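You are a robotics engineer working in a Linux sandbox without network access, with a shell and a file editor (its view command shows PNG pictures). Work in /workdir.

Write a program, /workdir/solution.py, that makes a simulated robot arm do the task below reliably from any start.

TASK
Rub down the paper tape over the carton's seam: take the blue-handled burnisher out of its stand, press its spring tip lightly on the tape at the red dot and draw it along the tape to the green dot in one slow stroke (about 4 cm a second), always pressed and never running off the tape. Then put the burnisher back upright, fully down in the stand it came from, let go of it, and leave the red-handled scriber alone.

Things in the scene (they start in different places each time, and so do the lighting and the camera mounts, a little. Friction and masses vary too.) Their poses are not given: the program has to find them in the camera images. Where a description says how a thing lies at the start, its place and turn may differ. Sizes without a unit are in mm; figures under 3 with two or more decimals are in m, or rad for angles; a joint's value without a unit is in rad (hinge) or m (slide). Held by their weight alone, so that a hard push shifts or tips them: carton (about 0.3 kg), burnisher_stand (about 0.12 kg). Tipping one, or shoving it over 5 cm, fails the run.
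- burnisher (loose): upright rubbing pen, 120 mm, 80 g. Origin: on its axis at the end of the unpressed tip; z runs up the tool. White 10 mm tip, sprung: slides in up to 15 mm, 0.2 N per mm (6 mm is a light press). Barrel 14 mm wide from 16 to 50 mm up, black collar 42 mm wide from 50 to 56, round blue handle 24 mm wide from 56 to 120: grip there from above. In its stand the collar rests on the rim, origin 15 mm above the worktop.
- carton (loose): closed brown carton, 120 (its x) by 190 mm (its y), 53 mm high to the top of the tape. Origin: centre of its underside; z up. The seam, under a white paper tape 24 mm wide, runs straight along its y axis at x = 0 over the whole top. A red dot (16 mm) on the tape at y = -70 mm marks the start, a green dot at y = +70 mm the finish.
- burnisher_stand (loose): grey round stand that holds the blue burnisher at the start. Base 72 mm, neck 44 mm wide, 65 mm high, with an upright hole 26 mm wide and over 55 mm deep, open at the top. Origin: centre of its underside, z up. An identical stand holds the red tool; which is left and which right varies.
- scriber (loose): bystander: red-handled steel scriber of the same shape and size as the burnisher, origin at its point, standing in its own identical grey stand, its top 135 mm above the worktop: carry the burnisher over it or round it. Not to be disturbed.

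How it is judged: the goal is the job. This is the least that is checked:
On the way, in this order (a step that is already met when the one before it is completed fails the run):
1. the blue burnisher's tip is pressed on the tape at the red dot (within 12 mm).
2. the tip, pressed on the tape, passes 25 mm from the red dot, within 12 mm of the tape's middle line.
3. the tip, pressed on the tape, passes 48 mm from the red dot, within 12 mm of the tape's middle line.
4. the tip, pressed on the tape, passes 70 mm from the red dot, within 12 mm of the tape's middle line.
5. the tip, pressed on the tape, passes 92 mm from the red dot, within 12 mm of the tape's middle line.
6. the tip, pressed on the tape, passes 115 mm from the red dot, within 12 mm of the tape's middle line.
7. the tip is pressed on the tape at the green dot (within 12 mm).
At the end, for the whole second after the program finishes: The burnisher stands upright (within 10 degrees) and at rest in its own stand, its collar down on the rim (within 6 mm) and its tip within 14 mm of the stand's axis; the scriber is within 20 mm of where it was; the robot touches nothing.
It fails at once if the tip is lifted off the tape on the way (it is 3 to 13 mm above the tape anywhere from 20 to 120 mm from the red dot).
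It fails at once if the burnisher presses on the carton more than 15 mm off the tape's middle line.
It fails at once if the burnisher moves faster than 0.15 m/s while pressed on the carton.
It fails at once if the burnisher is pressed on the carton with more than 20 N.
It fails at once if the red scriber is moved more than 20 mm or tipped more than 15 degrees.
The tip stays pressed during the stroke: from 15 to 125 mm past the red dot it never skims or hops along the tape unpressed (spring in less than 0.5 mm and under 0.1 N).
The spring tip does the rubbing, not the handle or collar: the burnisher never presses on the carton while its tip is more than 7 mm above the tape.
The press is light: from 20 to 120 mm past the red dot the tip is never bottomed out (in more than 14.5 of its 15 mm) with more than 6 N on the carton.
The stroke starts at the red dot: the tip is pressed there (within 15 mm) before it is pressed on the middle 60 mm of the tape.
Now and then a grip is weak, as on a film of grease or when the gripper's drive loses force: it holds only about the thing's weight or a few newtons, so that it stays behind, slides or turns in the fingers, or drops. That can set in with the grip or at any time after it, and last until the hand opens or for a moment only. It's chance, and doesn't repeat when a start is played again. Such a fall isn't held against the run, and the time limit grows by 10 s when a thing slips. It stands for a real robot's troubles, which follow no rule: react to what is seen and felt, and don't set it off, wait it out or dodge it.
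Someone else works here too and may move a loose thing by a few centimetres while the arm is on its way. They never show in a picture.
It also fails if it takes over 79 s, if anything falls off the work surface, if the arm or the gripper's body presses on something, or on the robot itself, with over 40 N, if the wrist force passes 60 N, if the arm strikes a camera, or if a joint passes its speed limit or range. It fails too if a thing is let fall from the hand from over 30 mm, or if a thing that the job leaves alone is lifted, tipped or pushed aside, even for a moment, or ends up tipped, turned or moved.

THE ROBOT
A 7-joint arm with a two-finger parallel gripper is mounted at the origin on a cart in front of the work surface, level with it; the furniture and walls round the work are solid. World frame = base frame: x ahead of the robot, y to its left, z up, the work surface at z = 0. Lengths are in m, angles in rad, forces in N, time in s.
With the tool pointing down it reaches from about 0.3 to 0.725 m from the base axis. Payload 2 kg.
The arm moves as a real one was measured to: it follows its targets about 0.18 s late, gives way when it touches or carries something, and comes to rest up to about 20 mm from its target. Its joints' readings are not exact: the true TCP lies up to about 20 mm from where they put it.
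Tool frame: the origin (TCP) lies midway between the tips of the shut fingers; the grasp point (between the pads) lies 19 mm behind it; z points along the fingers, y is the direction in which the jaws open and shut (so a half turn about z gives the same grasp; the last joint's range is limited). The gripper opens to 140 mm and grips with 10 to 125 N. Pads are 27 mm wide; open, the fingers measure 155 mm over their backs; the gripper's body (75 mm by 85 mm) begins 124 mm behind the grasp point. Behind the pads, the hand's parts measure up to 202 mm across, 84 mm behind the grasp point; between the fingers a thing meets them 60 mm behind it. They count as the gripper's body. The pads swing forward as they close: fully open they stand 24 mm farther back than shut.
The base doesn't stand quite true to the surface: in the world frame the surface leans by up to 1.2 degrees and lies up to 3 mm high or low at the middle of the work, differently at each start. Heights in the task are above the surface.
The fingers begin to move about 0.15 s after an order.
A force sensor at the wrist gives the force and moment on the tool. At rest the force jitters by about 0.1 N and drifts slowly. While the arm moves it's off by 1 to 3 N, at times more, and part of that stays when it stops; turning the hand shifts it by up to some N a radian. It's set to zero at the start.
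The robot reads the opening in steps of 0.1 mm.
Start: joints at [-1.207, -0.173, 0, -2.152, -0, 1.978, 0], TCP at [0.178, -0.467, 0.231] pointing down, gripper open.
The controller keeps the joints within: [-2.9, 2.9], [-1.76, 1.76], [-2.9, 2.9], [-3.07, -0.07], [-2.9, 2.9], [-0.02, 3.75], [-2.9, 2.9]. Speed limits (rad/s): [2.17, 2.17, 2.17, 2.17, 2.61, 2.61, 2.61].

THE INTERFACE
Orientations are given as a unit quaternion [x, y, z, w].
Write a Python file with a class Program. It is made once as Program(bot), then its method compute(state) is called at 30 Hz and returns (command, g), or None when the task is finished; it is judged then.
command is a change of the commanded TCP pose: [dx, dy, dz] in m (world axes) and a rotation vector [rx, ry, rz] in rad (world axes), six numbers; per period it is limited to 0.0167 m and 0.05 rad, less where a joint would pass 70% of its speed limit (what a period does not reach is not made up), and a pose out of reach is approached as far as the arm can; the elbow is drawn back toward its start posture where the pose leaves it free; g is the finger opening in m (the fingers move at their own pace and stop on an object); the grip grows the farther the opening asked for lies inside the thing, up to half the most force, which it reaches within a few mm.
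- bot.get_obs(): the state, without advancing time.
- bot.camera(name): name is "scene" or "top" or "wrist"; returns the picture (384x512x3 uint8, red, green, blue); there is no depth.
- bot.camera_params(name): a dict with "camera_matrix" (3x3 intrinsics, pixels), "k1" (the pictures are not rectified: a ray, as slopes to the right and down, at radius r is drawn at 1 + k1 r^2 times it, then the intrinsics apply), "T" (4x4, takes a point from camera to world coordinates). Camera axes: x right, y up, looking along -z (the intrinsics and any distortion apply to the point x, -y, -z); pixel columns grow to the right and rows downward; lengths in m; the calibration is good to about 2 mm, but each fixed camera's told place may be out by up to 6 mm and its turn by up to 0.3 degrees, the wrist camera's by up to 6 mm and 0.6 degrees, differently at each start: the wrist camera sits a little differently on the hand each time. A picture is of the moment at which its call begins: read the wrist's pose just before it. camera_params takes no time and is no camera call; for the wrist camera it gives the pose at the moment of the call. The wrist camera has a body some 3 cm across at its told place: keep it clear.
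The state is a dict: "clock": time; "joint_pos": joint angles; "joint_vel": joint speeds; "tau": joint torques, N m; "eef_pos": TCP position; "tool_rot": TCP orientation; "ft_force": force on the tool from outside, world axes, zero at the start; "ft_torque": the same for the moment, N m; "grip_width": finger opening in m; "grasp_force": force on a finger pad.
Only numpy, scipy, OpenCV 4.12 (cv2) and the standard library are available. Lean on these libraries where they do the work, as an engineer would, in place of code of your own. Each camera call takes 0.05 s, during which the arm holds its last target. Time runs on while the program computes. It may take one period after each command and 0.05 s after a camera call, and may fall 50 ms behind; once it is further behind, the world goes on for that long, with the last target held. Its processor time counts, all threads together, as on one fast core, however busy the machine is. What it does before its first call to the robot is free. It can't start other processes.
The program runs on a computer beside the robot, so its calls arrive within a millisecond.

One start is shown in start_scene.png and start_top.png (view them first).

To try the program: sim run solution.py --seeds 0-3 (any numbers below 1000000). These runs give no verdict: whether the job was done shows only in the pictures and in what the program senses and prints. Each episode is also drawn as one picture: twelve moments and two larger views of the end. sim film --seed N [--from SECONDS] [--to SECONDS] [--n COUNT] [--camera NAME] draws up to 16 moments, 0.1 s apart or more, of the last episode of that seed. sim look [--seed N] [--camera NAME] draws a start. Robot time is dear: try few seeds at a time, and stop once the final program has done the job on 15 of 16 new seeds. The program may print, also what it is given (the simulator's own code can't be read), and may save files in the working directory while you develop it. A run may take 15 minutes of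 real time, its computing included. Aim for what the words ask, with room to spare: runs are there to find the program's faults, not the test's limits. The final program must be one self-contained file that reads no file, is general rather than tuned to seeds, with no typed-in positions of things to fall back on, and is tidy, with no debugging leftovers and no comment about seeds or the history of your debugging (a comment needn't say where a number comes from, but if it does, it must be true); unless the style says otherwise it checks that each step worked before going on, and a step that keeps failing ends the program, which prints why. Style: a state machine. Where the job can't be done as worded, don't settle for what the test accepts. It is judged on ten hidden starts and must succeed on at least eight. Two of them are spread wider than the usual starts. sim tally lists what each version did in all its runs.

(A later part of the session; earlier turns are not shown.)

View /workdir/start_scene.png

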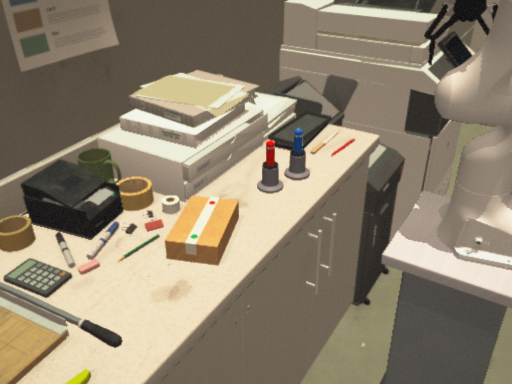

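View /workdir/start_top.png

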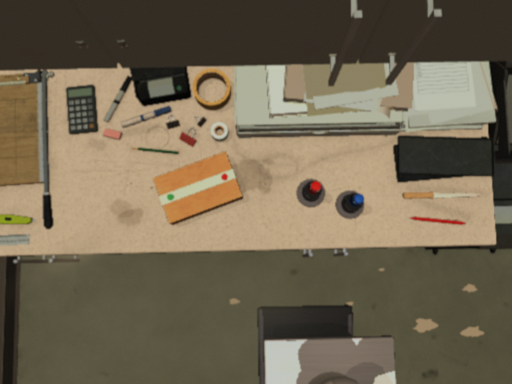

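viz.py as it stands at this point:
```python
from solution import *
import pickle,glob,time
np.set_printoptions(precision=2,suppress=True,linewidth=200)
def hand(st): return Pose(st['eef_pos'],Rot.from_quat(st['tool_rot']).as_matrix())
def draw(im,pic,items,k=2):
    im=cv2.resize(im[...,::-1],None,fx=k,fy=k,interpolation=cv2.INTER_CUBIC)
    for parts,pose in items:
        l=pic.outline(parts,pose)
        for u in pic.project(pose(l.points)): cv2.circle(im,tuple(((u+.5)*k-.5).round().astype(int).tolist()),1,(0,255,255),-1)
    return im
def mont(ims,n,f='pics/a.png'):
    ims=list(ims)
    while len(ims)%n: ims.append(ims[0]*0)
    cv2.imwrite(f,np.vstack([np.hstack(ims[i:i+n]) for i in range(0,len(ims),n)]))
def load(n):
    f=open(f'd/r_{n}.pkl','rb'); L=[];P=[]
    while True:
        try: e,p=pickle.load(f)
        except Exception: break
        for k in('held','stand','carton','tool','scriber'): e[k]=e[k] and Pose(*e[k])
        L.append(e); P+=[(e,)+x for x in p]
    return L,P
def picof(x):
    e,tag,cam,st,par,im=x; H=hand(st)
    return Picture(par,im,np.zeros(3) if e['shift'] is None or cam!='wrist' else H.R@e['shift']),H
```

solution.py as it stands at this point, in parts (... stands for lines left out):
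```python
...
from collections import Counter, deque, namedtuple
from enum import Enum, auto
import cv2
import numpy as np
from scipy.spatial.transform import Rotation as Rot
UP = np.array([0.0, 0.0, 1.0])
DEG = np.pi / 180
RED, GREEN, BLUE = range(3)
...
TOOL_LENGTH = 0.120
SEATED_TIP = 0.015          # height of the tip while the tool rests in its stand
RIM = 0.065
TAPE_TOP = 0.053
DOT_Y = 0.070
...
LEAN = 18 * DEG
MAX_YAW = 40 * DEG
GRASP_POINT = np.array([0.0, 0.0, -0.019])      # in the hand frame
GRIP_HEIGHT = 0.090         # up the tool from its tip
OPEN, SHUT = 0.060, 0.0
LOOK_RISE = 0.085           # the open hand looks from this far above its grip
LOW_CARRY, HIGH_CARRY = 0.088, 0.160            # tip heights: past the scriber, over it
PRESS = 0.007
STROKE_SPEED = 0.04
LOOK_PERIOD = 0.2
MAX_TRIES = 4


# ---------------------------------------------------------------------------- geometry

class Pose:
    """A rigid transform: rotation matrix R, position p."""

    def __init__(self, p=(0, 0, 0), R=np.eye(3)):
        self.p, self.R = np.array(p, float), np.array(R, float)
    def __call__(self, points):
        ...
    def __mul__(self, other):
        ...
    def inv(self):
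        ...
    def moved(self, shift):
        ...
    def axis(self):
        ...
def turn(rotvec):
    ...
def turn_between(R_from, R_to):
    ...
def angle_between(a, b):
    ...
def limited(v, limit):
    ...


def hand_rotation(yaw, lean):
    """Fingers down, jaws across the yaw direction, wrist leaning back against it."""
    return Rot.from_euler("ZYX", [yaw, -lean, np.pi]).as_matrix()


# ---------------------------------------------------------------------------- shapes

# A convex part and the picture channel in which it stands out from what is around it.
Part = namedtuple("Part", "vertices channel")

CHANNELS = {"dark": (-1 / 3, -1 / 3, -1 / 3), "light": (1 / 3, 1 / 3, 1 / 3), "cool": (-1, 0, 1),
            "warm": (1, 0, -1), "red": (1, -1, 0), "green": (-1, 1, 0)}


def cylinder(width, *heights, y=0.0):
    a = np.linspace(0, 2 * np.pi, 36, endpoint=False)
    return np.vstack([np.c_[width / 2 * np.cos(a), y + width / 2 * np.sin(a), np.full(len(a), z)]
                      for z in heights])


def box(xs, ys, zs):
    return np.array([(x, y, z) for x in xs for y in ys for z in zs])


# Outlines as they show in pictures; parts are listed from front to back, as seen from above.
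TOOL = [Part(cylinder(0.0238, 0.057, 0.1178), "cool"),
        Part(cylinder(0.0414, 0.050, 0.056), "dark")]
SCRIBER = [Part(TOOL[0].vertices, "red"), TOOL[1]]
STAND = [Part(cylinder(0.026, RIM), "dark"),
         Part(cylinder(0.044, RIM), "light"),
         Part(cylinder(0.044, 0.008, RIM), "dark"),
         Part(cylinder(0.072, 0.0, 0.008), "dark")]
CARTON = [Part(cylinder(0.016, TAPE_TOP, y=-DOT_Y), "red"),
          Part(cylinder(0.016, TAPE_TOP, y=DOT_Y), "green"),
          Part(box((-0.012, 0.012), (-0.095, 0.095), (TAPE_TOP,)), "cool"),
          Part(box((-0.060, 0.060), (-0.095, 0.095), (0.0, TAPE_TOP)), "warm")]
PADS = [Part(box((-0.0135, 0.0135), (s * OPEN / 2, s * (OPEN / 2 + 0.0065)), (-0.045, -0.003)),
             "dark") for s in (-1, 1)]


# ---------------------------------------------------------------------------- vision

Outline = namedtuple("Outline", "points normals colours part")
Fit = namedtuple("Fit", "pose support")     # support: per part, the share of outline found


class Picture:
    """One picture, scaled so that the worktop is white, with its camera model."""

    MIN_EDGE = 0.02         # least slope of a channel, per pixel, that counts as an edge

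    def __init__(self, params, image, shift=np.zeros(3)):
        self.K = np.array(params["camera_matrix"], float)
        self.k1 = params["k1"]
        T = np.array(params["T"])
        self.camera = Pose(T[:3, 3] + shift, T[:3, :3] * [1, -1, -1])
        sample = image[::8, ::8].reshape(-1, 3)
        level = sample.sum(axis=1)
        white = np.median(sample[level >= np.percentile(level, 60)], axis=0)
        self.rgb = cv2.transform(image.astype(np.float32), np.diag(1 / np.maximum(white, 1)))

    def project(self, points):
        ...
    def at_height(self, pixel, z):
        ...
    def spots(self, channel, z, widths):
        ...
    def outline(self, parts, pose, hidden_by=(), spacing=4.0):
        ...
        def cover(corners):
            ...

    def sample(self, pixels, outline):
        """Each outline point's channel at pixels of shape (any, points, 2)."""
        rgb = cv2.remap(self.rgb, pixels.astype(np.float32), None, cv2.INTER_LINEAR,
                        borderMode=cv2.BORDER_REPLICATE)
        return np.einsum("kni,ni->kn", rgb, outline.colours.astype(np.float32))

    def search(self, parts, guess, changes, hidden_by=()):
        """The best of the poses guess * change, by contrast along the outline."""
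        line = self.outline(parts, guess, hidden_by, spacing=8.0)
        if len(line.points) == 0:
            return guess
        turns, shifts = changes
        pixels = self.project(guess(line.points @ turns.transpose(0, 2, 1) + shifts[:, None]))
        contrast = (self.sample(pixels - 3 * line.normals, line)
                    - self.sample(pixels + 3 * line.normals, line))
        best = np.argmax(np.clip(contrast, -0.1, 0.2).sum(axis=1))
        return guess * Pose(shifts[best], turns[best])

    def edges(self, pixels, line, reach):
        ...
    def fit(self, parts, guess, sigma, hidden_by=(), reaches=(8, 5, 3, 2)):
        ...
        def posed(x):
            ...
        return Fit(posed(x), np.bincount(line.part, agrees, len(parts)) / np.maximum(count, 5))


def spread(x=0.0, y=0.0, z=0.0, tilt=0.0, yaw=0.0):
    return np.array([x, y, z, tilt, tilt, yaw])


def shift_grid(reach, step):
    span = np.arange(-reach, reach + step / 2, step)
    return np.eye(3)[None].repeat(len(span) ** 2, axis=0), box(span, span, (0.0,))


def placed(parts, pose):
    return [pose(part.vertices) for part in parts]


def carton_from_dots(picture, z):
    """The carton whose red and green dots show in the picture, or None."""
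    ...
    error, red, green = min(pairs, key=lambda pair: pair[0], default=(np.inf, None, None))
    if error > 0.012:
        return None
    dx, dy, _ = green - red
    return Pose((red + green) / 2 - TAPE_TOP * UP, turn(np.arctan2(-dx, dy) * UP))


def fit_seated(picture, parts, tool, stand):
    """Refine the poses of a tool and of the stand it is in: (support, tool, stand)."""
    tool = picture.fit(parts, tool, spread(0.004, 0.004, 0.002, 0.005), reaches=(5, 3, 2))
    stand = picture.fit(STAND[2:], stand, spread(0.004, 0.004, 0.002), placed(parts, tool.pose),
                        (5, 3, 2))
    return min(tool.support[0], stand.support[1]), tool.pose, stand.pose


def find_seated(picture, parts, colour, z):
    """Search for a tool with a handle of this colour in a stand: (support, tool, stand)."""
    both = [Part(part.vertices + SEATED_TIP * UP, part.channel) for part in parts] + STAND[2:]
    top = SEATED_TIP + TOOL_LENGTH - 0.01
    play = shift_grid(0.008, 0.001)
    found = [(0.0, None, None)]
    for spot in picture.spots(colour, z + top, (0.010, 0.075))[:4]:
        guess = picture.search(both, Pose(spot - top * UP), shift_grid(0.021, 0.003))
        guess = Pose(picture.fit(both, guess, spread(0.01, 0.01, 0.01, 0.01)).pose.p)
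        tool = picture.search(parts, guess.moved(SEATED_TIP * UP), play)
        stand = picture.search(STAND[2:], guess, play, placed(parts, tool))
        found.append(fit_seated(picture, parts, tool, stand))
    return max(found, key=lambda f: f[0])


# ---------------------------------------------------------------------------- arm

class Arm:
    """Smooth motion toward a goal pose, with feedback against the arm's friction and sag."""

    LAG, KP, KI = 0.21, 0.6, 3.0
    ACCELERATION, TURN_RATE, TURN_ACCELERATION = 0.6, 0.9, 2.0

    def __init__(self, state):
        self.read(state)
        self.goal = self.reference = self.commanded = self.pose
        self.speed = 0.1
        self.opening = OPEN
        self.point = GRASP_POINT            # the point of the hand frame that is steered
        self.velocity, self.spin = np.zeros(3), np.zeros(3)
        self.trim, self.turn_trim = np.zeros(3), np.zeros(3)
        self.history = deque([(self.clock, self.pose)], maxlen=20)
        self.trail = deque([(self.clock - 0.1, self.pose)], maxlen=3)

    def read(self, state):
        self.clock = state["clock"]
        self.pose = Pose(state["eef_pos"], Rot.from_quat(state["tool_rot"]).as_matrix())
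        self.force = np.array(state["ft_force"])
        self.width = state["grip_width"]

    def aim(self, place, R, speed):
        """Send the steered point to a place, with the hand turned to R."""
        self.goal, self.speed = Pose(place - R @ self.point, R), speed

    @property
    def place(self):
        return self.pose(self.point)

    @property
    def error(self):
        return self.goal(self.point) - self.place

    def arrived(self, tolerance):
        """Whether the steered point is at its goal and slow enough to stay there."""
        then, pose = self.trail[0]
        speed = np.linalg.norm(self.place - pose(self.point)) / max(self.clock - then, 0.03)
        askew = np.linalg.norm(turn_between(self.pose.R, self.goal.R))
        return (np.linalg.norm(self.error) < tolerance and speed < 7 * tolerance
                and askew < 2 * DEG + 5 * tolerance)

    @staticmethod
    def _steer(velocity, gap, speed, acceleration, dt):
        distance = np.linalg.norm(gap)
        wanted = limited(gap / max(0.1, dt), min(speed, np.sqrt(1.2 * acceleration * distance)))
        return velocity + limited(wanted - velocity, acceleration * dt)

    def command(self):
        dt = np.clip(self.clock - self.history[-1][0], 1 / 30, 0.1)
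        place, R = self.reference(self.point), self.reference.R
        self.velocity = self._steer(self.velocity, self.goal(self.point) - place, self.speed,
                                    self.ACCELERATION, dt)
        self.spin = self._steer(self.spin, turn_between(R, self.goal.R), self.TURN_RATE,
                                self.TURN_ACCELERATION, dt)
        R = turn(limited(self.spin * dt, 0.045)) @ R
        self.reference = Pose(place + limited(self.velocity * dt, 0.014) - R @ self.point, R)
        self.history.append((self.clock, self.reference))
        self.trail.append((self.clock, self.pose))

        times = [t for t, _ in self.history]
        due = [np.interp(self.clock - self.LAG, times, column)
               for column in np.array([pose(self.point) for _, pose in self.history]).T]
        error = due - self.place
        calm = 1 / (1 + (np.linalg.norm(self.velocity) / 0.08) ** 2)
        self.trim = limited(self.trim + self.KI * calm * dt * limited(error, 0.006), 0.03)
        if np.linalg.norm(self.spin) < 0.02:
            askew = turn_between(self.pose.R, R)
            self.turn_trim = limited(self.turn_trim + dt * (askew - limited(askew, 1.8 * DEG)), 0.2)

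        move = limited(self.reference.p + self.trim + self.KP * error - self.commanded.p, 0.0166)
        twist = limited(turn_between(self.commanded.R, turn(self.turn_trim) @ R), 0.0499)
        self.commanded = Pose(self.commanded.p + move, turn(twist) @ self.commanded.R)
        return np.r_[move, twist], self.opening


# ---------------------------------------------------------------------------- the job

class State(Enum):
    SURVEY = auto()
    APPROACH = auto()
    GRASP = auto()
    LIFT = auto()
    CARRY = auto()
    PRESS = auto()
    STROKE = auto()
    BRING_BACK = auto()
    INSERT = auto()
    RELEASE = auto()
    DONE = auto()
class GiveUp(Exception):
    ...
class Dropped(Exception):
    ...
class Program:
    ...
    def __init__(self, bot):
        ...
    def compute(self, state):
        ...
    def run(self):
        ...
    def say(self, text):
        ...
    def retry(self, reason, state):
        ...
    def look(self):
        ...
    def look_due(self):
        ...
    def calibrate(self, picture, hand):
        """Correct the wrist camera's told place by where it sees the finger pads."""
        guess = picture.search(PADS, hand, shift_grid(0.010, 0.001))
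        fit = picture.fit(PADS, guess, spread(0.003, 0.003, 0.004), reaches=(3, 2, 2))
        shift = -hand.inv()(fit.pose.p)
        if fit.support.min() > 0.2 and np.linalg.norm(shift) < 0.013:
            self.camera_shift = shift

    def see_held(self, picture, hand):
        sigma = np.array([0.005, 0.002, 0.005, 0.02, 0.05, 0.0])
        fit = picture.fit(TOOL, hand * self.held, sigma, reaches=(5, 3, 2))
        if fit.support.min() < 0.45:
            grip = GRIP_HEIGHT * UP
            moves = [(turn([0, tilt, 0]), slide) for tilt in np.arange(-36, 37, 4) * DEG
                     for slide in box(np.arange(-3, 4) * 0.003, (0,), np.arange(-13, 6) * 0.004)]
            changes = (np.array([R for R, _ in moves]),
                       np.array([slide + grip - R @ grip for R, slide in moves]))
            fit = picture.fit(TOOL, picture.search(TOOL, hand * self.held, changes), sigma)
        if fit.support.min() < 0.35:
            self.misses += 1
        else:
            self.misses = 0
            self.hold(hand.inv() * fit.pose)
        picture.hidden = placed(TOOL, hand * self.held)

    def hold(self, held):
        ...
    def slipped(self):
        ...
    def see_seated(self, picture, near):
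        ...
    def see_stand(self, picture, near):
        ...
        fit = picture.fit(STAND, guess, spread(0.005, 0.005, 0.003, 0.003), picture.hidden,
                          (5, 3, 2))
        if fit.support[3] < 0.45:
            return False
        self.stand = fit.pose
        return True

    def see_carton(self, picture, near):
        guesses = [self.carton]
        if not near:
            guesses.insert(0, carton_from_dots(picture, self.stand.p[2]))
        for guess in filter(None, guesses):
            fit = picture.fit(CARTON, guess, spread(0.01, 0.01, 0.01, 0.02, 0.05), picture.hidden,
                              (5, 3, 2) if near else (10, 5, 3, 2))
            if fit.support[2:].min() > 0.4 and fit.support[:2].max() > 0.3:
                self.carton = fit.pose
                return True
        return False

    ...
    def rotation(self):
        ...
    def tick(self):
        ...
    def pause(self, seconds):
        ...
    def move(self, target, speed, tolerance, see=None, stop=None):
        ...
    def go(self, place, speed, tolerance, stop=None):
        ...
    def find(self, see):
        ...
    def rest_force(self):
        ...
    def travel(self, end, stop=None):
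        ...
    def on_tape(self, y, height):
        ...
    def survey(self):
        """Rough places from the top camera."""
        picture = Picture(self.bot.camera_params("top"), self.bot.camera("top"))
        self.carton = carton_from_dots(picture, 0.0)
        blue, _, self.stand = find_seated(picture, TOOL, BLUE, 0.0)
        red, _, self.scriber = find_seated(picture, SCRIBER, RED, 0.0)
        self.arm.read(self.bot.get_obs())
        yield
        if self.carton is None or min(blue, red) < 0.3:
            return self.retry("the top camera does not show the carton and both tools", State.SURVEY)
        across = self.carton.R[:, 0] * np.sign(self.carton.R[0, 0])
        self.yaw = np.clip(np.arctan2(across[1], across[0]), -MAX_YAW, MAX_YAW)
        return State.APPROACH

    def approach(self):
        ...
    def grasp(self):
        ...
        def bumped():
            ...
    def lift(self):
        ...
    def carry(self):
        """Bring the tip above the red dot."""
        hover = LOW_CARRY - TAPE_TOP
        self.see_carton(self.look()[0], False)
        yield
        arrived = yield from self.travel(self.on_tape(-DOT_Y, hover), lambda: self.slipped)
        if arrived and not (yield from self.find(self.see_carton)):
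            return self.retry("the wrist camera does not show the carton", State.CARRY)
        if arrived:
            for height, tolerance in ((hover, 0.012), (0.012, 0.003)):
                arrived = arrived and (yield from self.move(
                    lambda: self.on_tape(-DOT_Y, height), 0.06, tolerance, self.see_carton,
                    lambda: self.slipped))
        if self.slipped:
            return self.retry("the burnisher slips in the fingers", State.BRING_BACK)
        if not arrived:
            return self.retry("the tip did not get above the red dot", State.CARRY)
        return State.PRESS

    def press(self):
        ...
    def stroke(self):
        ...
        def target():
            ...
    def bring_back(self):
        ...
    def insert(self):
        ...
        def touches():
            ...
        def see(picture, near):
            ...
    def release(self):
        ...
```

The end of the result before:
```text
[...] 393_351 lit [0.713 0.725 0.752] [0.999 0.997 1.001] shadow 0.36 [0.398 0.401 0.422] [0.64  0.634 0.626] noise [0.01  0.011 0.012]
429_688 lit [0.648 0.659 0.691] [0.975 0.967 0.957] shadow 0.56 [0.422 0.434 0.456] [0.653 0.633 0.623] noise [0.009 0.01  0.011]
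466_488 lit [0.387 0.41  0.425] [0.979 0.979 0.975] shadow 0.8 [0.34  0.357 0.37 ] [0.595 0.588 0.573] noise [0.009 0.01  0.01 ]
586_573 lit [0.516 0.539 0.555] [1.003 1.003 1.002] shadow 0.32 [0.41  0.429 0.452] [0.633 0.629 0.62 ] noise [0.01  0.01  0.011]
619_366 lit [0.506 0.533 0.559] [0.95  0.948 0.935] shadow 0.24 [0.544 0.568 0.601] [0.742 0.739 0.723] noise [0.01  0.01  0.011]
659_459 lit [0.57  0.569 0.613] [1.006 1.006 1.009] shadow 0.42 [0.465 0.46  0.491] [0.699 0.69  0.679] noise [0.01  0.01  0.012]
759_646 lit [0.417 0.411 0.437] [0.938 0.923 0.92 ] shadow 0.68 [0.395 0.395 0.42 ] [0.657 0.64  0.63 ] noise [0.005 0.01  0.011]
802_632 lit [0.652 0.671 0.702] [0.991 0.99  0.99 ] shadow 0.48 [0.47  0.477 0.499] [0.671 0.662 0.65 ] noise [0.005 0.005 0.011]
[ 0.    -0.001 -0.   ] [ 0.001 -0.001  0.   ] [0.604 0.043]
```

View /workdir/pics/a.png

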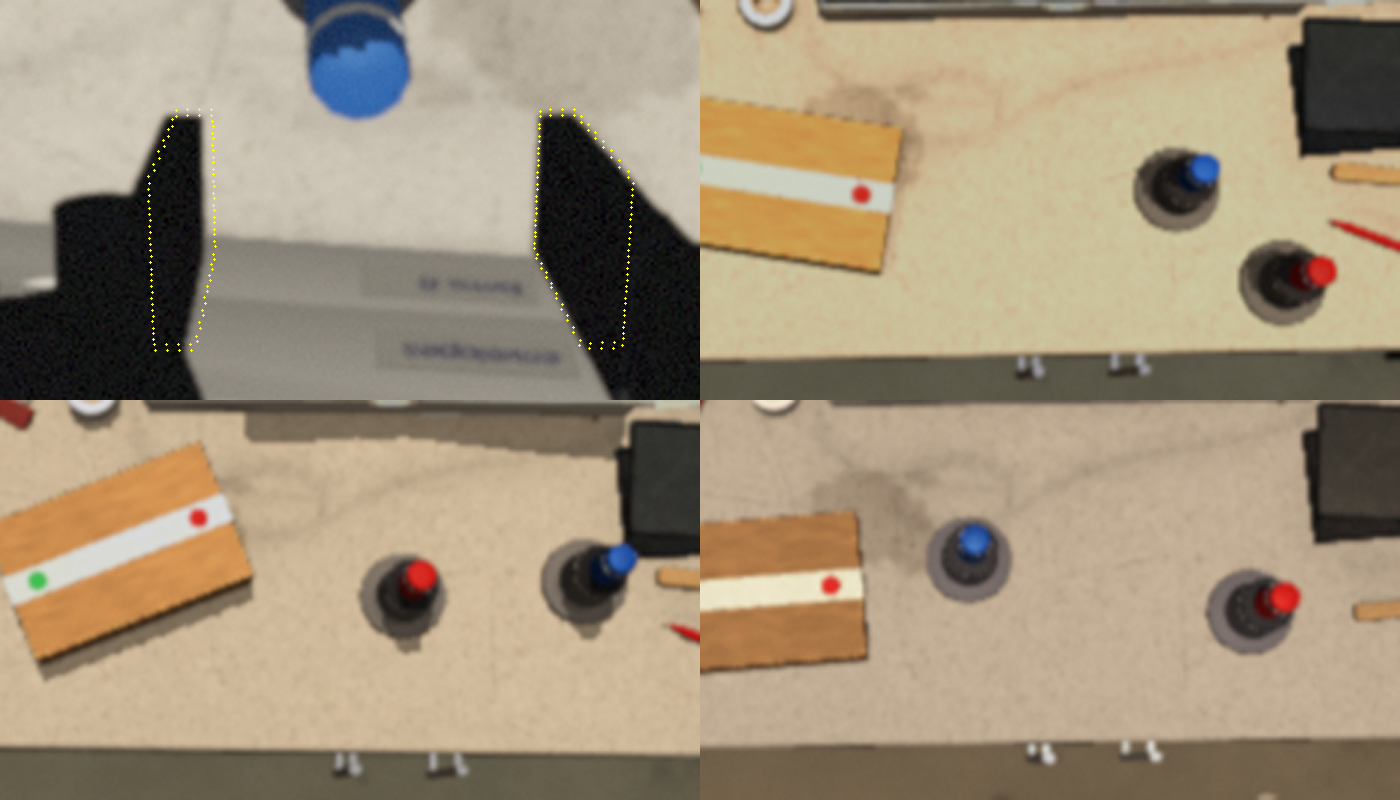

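```bash
cd /workdir; cat > ed.py <<'E'
s=open('/workdir/solution.py').read()
def rep(a,b):
    global s
    assert s.count(a)==1,(s.count(a),a)
    s=s.replace(a,b)
def between(a,b,new):
    global s
    assert s.count(a)==1,(s.count(a),a)
    i=s.index(a);j=s.index(b,i);s=s[:i]+new+s[j:]
def save(): open('/workdir/solution.py','w').write(s)
E
python3 - <<'E'
from ed import *
between('STAND = [','CARTON =','''STAND = [Part(cylinder(0.026, RIM), "dark"),
         Part(cylinder(0.044, 0.008, RIM), "dark"),
         Part(cylinder(0.072, 0.0, 0.008), "dark")]
''')
between('PADS =','# ------','''PADS = [Part(box((-0.0135, 0.0135), side * (OPEN / 2 + np.array([0.0003, 0.007])),
                 (-0.045, -0.003)), "dark") for side in (-1, 1)]


''')
between('CHANNELS =','def cylinder','''CHANNELS = {"dark": (-1 / 3, -1 / 3, -1 / 3), "cool": (-1, 0, 1), "warm": (1, 0, -1),
            "red": (1, -1, 0), "green": (-1, 1, 0)}


''')
between('    def search(','    def edges','''    def search(self, parts, guess, changes, hidden_by=(), gap=2.5):
        """The best of the poses guess * change, by the contrast across its outline."""
        line = self.outline(parts, guess, hidden_by, spacing=2.5 * gap)
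        if len(line.points) == 0:
            return Fit(guess, 0.0)
        turns, shifts = changes
        pixels = self.project(guess(line.points @ turns.transpose(0, 2, 1) + shifts[:, None]))
        contrast = (self.sample(pixels - gap * line.normals, line)
                    - self.sample(pixels + gap * line.normals, line))
        score = np.clip(contrast / self.FULL_CONTRAST, -0.5, 1.0).mean(axis=1)
        best = np.argmax(score)
        return Fit(guess * Pose(shifts[best], turns[best]), score[best])

''')
rep("    MIN_EDGE = 0.02         #","    FULL_CONTRAST = 0.12    # a step in a channel that is surely more than noise\n    MIN_EDGE = 0.016        #")
rep('''        self.rgb = cv2.transform(image.astype(np.float32), np.diag(1 / np.maximum(white, 1)))
''','''        smooth = cv2.GaussianBlur(image.astype(np.float32), (3, 3), 0.6)
        self.rgb = cv2.transform(smooth, np.diag(1 / np.maximum(white, 1)))
''')
between('def shift_grid','def placed','''def shift_grid(reach, step, heights=(0.0,)):
    span = np.arange(-reach, reach + step / 2, step)
    shifts = np.stack(np.meshgrid(span, span, heights), axis=-1).reshape(-1, 3)
    return np.broadcast_to(np.eye(3), (len(shifts), 3, 3)), shifts


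''')
between('def fit_seated','# ------------------------------------------------------------'+'---------------- arm','''def seated(tool):
    """The parts of a tool and its stand as one body."""
    return [Part(part.vertices + SEATED_TIP * UP, part.channel) for part in tool] + STAND[1:]


def rough_seated(picture, tool, colour):
    """In the top picture, the stand of the tool with a handle of this colour, or None."""
    top = SEATED_TIP + TOOL_LENGTH - 0.01
    found = [picture.search(seated(tool), Pose(spot - top * UP), shift_grid(0.021, 0.003), gap=1.5)
             for spot in picture.spots(colour, top, (0.010, 0.060))[:6]]
    best = max(found, key=lambda fit: fit.support, default=None)
    return best.pose if best and best.support > 0.6 else None


''')
between('        guess = picture.search(PADS','        shift = -hand','''        guess = picture.search(PADS, hand, shift_grid(0.009, 0.001, np.arange(-3, 4) * 0.003), gap=1.5)
        fit = picture.fit(PADS, guess.pose, spread(0.003, 0.003, 0.004), reaches=(4, 3, 2))
''')
rep("picture.search(TOOL, hand * self.held, changes), sigma)","picture.search(TOOL, hand * self.held, changes).pose, sigma)")
between('        if near:\n            support, tool','    def see_carton','''        tool, stand = self.tool, self.stand
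        if not near:
            both, play = seated(TOOL), shift_grid(0.008, 0.001)
            guess = picture.search(both, stand, shift_grid(0.07, 0.0035), gap=3.5).pose
            guess = Pose(picture.fit(both, guess, spread(0.01, 0.01, 0.01, 0.01)).pose.p)
            tool = picture.search(TOOL, guess.moved(SEATED_TIP * UP), play).pose
            stand = picture.search(STAND[1:], guess, play, placed(TOOL, tool)).pose
        tool = picture.fit(TOOL, tool, spread(0.004, 0.004, 0.002, 0.005), reaches=(5, 3, 2))
        stand = picture.fit(STAND[1:], stand, spread(0.004, 0.004, 0.002), placed(TOOL, tool.pose),
                            (3, 2, 2))
        self.dbg = tool.support, stand.support
        if tool.support[0] < 0.35 or stand.support[-1] < 0.35:
            return False
        self.tool, self.stand = tool.pose, stand.pose
        return True

    def see_stand(self, picture, near):
        """Find the empty stand."""
        guess = self.stand
        if not near:
            guess = picture.search(STAND, guess, shift_grid(0.06, 0.003), picture.hidden).pose
        fit = picture.fit(STAND, guess, spread(0.004, 0.004, 0.002, 0.003), picture.hidden, (4, 3, 2))
        self.dbg = fit.support
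        if fit.support[-1] < 0.5:
            return False
        self.stand = fit.pose
        return True

''')
rep("            if fit.support[2:].min() > 0.4 and fit.support[:2].max() > 0.3:","            self.dbg = fit.support\n            if fit.support[2:].min() > 0.4 and (near or fit.support[:2].max() > 0.3):")
between('        blue, _, self.stand','            return self.retry("the top','''        self.stand = rough_seated(picture, TOOL, BLUE)
        self.scriber = rough_seated(picture, SCRIBER, RED)
        self.arm.read(self.bot.get_obs())
        yield
        if None in (self.carton, self.stand, self.scriber):
''')
save()
E
cat > t6.py <<'E'
from viz import *
import solution as S
rng=np.random.default_rng(0)
R={f[4:-4]:load(f[4:-4]) for f in sorted(glob.glob('d/r_*'))}
tops=[pickle.load(open(f,'rb'))['top'] for f in sorted(glob.glob('d/start*'))]+[P[0][-2:] for L,P in R.values()]
ims=[]
for t in tops:
    p=Picture(*t);o=[]
    for T,c in((TOOL,2),(SCRIBER,0)):
        o.append(np.array(sorted([p.search(seated(T), Pose(s-.125*UP), shift_grid(0.021, 0.003), gap=1.5).support for s in p.spots(c,.125,(.01,.06))[:6]])[::-1]))
    a,b,c=rough_seated(p,TOOL,2),rough_seated(p,SCRIBER,0),carton_from_dots(p,0)
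    print(*o,a and a.p[:2],b and b.p[:2],c and c.p[:2],c and round(np.degrees(np.arctan2(c.R[1,0],c.R[0,0]))))
def jig(r): 
    a=rng.uniform(0,7);return np.r_[np.cos(a),np.sin(a),0]*r
for n,(L,P) in R.items():
    g=Program(None);W=[x for x in P if x[2]=='wrist']
    if not W: continue
    x=W[0];g.calibrate(Picture(*x[-2:]),hand(x[3]));print(n,'shift',None if g.camera_shift is None else g.camera_shift*1e3)
    def trial(name,fn,X,attr):
        for x in X:
            p,H=picof(x);e=x[0];p.hidden=placed(TOOL,H*e['held']) if e['held'] else [];o=[];sup=[];t=time.time()
            for k in range(6):
                g.stand=e['stand'];g.carton=e['carton'];setattr(g,attr,e[attr].moved(jig(.04*(k>0))+UP*rng.uniform(-1,1)*(.012 if name=='seated' else .003)))
                o.append(getattr(g,attr).p*1e3 if fn(p,False) else np.full(3,np.nan));sup.append(np.hstack(g.dbg))
            print('   ',name,'%.1f'%e['t'],'fail',np.isnan(o)[:,0].sum(),'range',np.ptp(o,axis=0),'sup',np.min(sup,0),'%.3f'%((time.time()-t)/6))
    trial('seated',g.see_seated,[W[1]]+[x for x in W if x[1]=='RELEASE'][:1],'stand')
    near=lambda x,o,p:np.linalg.norm(x[0]['place']-x[0][o](p))<.012
    trial('stand',g.see_stand,[x for x in W if x[1]=='BRING_BACK' and near(x,'stand',[0,0,.088])][:1],'stand')
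    trial('carton',g.see_carton,[x for x in W if x[1]=='CARRY' and near(x,'carton',[0,-.07,.088])][:1],'carton')
E
OMP_NUM_THREADS=1 python3 t6.py
```

```text
[1.] [0.97 0.31] [0.47 0.12] [ 0.48 -0.14] [0.52 0.29] 20
[1.] [0.98 0.36 0.34] [ 0.52 -0.16] [0.56 0.06] [0.49 0.24] -22
[0.95] [0.89 0.33] [0.52 0.1 ] [ 0.48 -0.14] [0.49 0.28] 4
[0.94] [0.97 0.31 0.31] [0.54 0.  ] [ 0.46 -0.17] [0.54 0.22] -19
[0.92] [0.92 0.36] [ 0.46 -0.03] [0.55 0.03] [0.47 0.25] -19
[0.87] [0.88 0.33] [ 0.51 -0.08] [ 0.43 -0.17] [0.51 0.25] -10
[0.91] [0.93] [ 0.56 -0.04] [ 0.52 -0.13] [0.49 0.18] -6
[0.92 0.91] [0.9  0.34] [ 0.56 -0.14] [ 0.47 -0.01] [0.46 0.17] -13
[0.95] [0.97] [ 0.55 -0.11] [ 0.46 -0.16] [0.52 0.17] -10
[0.85] [0.88] [ 0.52 -0.03] [ 0.53 -0.14] None None
[0.92] [0.93 0.29] [0.56 0.06] [ 0.5  -0.09] [0.51 0.22] 4
[0.94 0.94] [0.92 0.38 0.37] [ 0.45 -0.2 ] [0.49 0.  ] [0.48 0.33] 17
[0.97] [0.99 0.39 0.33] [ 0.56 -0.05] [0.46 0.03] [0.5  0.22] -17
[0.9 0.9] [0.9  0.33] [ 0.55 -0.12] [0.49 0.02] None None
[0.99] [0.99 0.38 0.34] [ 0.43 -0.05] [ 0.54 -0.06] [0.46 0.13] -2
[0.95] [0.96 0.32] [0.59 0.03] [ 0.49 -0.11] [0.46 0.26] 1
[0.99] [0.99 0.35] [0.44 0.03] [ 0.53 -0.17] [0.49 0.22] -7
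[0.89] [0.91 0.89 0.41 0.26] [0.57 0.06] [ 0.52 -0.14] [0.46 0.37] -7
[0.95] [0.99 0.36] [ 0.4  -0.08] [0.49 0.  ] [0.47 0.19] 11
[0.95] [0.99 0.37] [ 0.56 -0.06] [ 0.54 -0.17] [0.52 0.11] 7
[0.96] [0.89 0.33] [0.52 0.1 ] [ 0.47 -0.14] [0.49 0.28] 4
[0.87] [0.88 0.33] [ 0.51 -0.08] [ 0.42 -0.17] [0.51 0.25] -10
[0.95] [0.97 0.31 0.31] [0.54 0.  ] [ 0.46 -0.17] [0.54 0.22] -19
[0.95 0.95] [0.95 0.34] [ 0.46 -0.15] [0.49 0.03] [0.53 0.23] 13
[0.91 0.91] [0.91 0.34] [ 0.56 -0.14] [ 0.47 -0.01] [0.46 0.17] -13
[0.96 0.95] [0.94 0.31] [ 0.52 -0.15] [ 0.51 -0.  ] [0.54 0.24] 22
[1.] [0.98 0.36 0.35] [ 0.52 -0.16] [0.56 0.06] [0.49 0.24] -22
[0.91] [0.93] [ 0.56 -0.04] [ 0.52 -0.13] [0.49 0.18] -6
[0.97] [0.96] [0.44 0.03] [ 0.46 -0.13] [0.48 0.2 ] -2
[0.92] [0.92 0.36] [ 0.46 -0.02] [0.55 0.03] [0.47 0.25] -19
[1.] [0.97 0.32] [0.47 0.12] [ 0.48 -0.14] [0.52 0.29] 20
323_459 shift [-0.12 -0.3   4.7 ]
    seated 2.9 fail 0 range [0.77 0.22 3.42] sup [0.63 0.68 0.18 0.68] 0.049
    stand 19.5 fail 0 range [0.67 0.02 2.75] sup [0.   0.1  0.98] 0.031
    carton 9.2 fail 0 range [0. 0. 0.] sup [0.69 0.2  0.46 0.94] 0.016
393_351 shift [-4.49  1.11  1.24]
    seated 2.6 fail 0 range [0.34 0.07 1.05] sup [0.57 0.9  0.62 0.88] 0.044
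    seated 22.5 fail 0 range [0.2  0.02 0.6 ] sup [0.62 0.9  0.54 0.87] 0.044
    stand 17.3 fail 0 range [1.01 0.41 3.15] sup [0.42 0.56 0.86] 0.033
    carton 7.6 fail 6 range [nan nan nan] sup [0.   0.   0.   0.01] 0.026
429_688 shift [-2.03 -1.75  3.24]
    seated 2.3 fail 0 range [0.07 0.02 0.24] sup [0.74 0.93 0.56 0.98] 0.051
    seated 14.5 fail 0 range [0.33 0.13 1.31] sup [0.63 0.88 0.44 0.98] 0.055
    stand 8.8 fail 0 range [0.66 0.21 2.4 ] sup [0.36 0.52 1.  ] 0.034
466_488 shift [-1.02 -1.47  2.64]
    seated 2.5 fail 0 range [0.28 0.05 1.01] sup [0.57 0.79 0.25 1.  ] 0.046
    stand 23.9 fail 0 range [0.44 0.06 1.6 ] sup [0.24 0.33 0.96] 0.027
    carton 11.1 fail 0 range [0. 0. 0.] sup [0.6  0.27 0.45 1.  ] 0.013
505_651 shift [0.42 2.5  2.91]
    seated 2.5 fail 0 range [0.34 0.05 0.99] sup [0.72 0.73 0.59 0.84] 0.045
586_573 shift [-3.65  1.21  3.25]
    seated 2.3 fail 0 range [0.34 0.06 0.82] sup [0.83 0.89 0.12 0.9 ] 0.045
    stand 21.7 fail 0 range [1.01 0.21 3.73] sup [0.   0.33 0.98] 0.037
    carton 9.8 fail 0 range [0. 0. 0.] sup [0.75 0.2  0.48 0.98] 0.016
619_366 shift [-0.9   1.49  6.4 ]
    seated 2.6 fail 0 range [0.18 0.01 0.53] sup [0.79 0.93 0.58 1.  ] 0.054
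    seated 24.1 fail 0 range [0.18 0.04 0.7 ] sup [0.66 0.97 0.57 1.  ] 0.051
    stand 18.9 fail 0 range [0.88 0.1  3.14] sup [0.56 0.6  0.96] 0.035
    carton 8.9 fail 0 range [0. 0. 0.] sup [0.65 0.27 0.45 1.  ] 0.016
659_459 shift [-3.33 -4.26 -1.51]
    seated 2.6 fail 0 range [0.24 0.03 0.64] sup [0.81 1.   0.56 0.93] 0.052
    seated 24.0 fail 0 range [0.14 0.01 0.52] sup [0.59 0.97 0.63 1.  ] 0.035
    stand 18.4 fail 0 range [0.48 0.05 1.7 ] sup [0.52 0.64 1.  ] 0.019
    carton 8.7 fail 0 range [0. 0. 0.] sup [0.6  0.2  0.5  0.99] 0.010
759_646 shift [ 1.32 -0.13 -3.44]
    seated 2.5 fail 0 range [0.16 0.05 0.54] sup [0.76 0.89 0.48 1.  ] 0.054
    carton 11.4 fail 0 range [0. 0. 0.] sup [0.75 0.2  0.45 0.99] 0.016
802_632 shift [-2.49 -4.33  2.16]
    seated 2.8 fail 0 range [0.21 0.07 0.64] sup [0.84 0.93 0.46 0.98] 0.049
    seated 21.2 fail 0 range [0.15 0.04 0.59] sup [0.71 0.97 0.45 0.86] 0.052
    stand 16.3 fail 0 range [0.62 0.12 1.94] sup [0.63 0.57 1.  ] 0.035
    carton 7.6 fail 0 range [0. 0. 0.] sup [0.88 0.33 0.58 1.  ] 0.014
```

```bash
cd /workdir; cat > t7.py <<'E'
from viz import *
ims=[]
for f in sorted(glob.glob('d/start*')):
    t=pickle.load(open(f,'rb'))['top'];p=Picture(*t)
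    if carton_from_dots(p,0) is None:
        print([p.spots(c,.053,(.001,.1)) for c in (0,1)],[p.spots(c,.053,(.008,.026)) for c in (0,1)]);ims.append(cv2.resize(t[1][110:260,120:320,::-1],(800,600),interpolation=2))
for n,t in(('619_366',13),('393_351',7.6),('659_459',8.7)):
    L,P=load(n);x=min((x for x in P if x[2]=='wrist'),key=lambda x:abs(x[3]['clock']-t));p,H=picof(x);e=x[0]
    l=p.outline(CARTON,e['carton'],placed(TOOL,H*e['held']));u=p.project(e['carton'](l.points));g,f=p.edges(u,l,2)
    for i in range(4): print(i,(l.part==i).sum(),f[l.part==i].sum(),g[f&(l.part==i)].mean(),g[f&(l.part==i)].std())
    im=cv2.resize(x[-1][...,::-1],None,fx=2,fy=2,interpolation=2)
    for a,b,c in zip(u,g,f): cv2.circle(im,tuple((a*2+.5).round().astype(int).tolist()),2,(0,0,255) if not c else (0,255,0) if abs(b)<1 else (255,0,0),-1)
    ims.append(im[50:650,224:])
mont(ims,2)
E
python3 t7.py
```

View /workdir/pics/a.png

```text
[[array([ 0.54, -0.16,  0.05]), array([0.48, 0.08, 0.05])], [array([0.53, 0.22, 0.05])]] [[array([ 0.54, -0.16,  0.05])], [array([0.53, 0.22, 0.05])]]
[[array([0.5 , 0.01, 0.05]), array([0.66, 0.35, 0.05]), array([0.46, 0.36, 0.05])], [array([0.46, 0.5 , 0.05])]] [[], [array([0.46, 0.5 , 0.05])]]
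0 18 18 -0.46875602193176746 0.9613643312747169
1 17 12 0.19770854292437434 1.3579174528932791
2 139 123 0.6222270183053201 0.628014025097423
3 192 185 -0.09734675581189427 0.32775344636026743
0 15 4 0.15875212522223592 1.1530622030903948
1 15 0 nan nan
2 131 5 0.11269474178552627 1.2692441950808042
3 149 16 -0.27125217171851546 0.32295269445009905
0 15 13 -0.6859566522403978 0.7876460144527816
1 15 5 0.09829484969377518 1.3666351036094821
2 123 109 0.7115062841389397 1.001754278550612
3 147 132 0.657298854235154 0.5911468864037852
/workdir/t7.py:10: RuntimeWarning: Mean of empty slice.
  for i in range(4): print(i,(l.part==i).sum(),f[l.part==i].sum(),g[f&(l.part==i)].mean(),g[f&(l.part==i)].std())
numpy/_core/_methods.py:144: RuntimeWarning: invalid value encountered in scalar divide
  ret = ret.dtype.type(ret / rcount)
numpy/_core/_methods.py:222: RuntimeWarning: Degrees of freedom <= 0 for slice
  ret = _var(a, axis=axis, dtype=dtype, out=out, ddof=ddof,
numpy/_core/_methods.py:180: RuntimeWarning: invalid value encountered in divide
  arrmean = um.true_divide(arrmean, div, out=arrmean,
numpy/_core/_methods.py:214: RuntimeWarning: invalid value encountered in scalar divide
  ret = ret.dtype.type(ret / rcount)
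```

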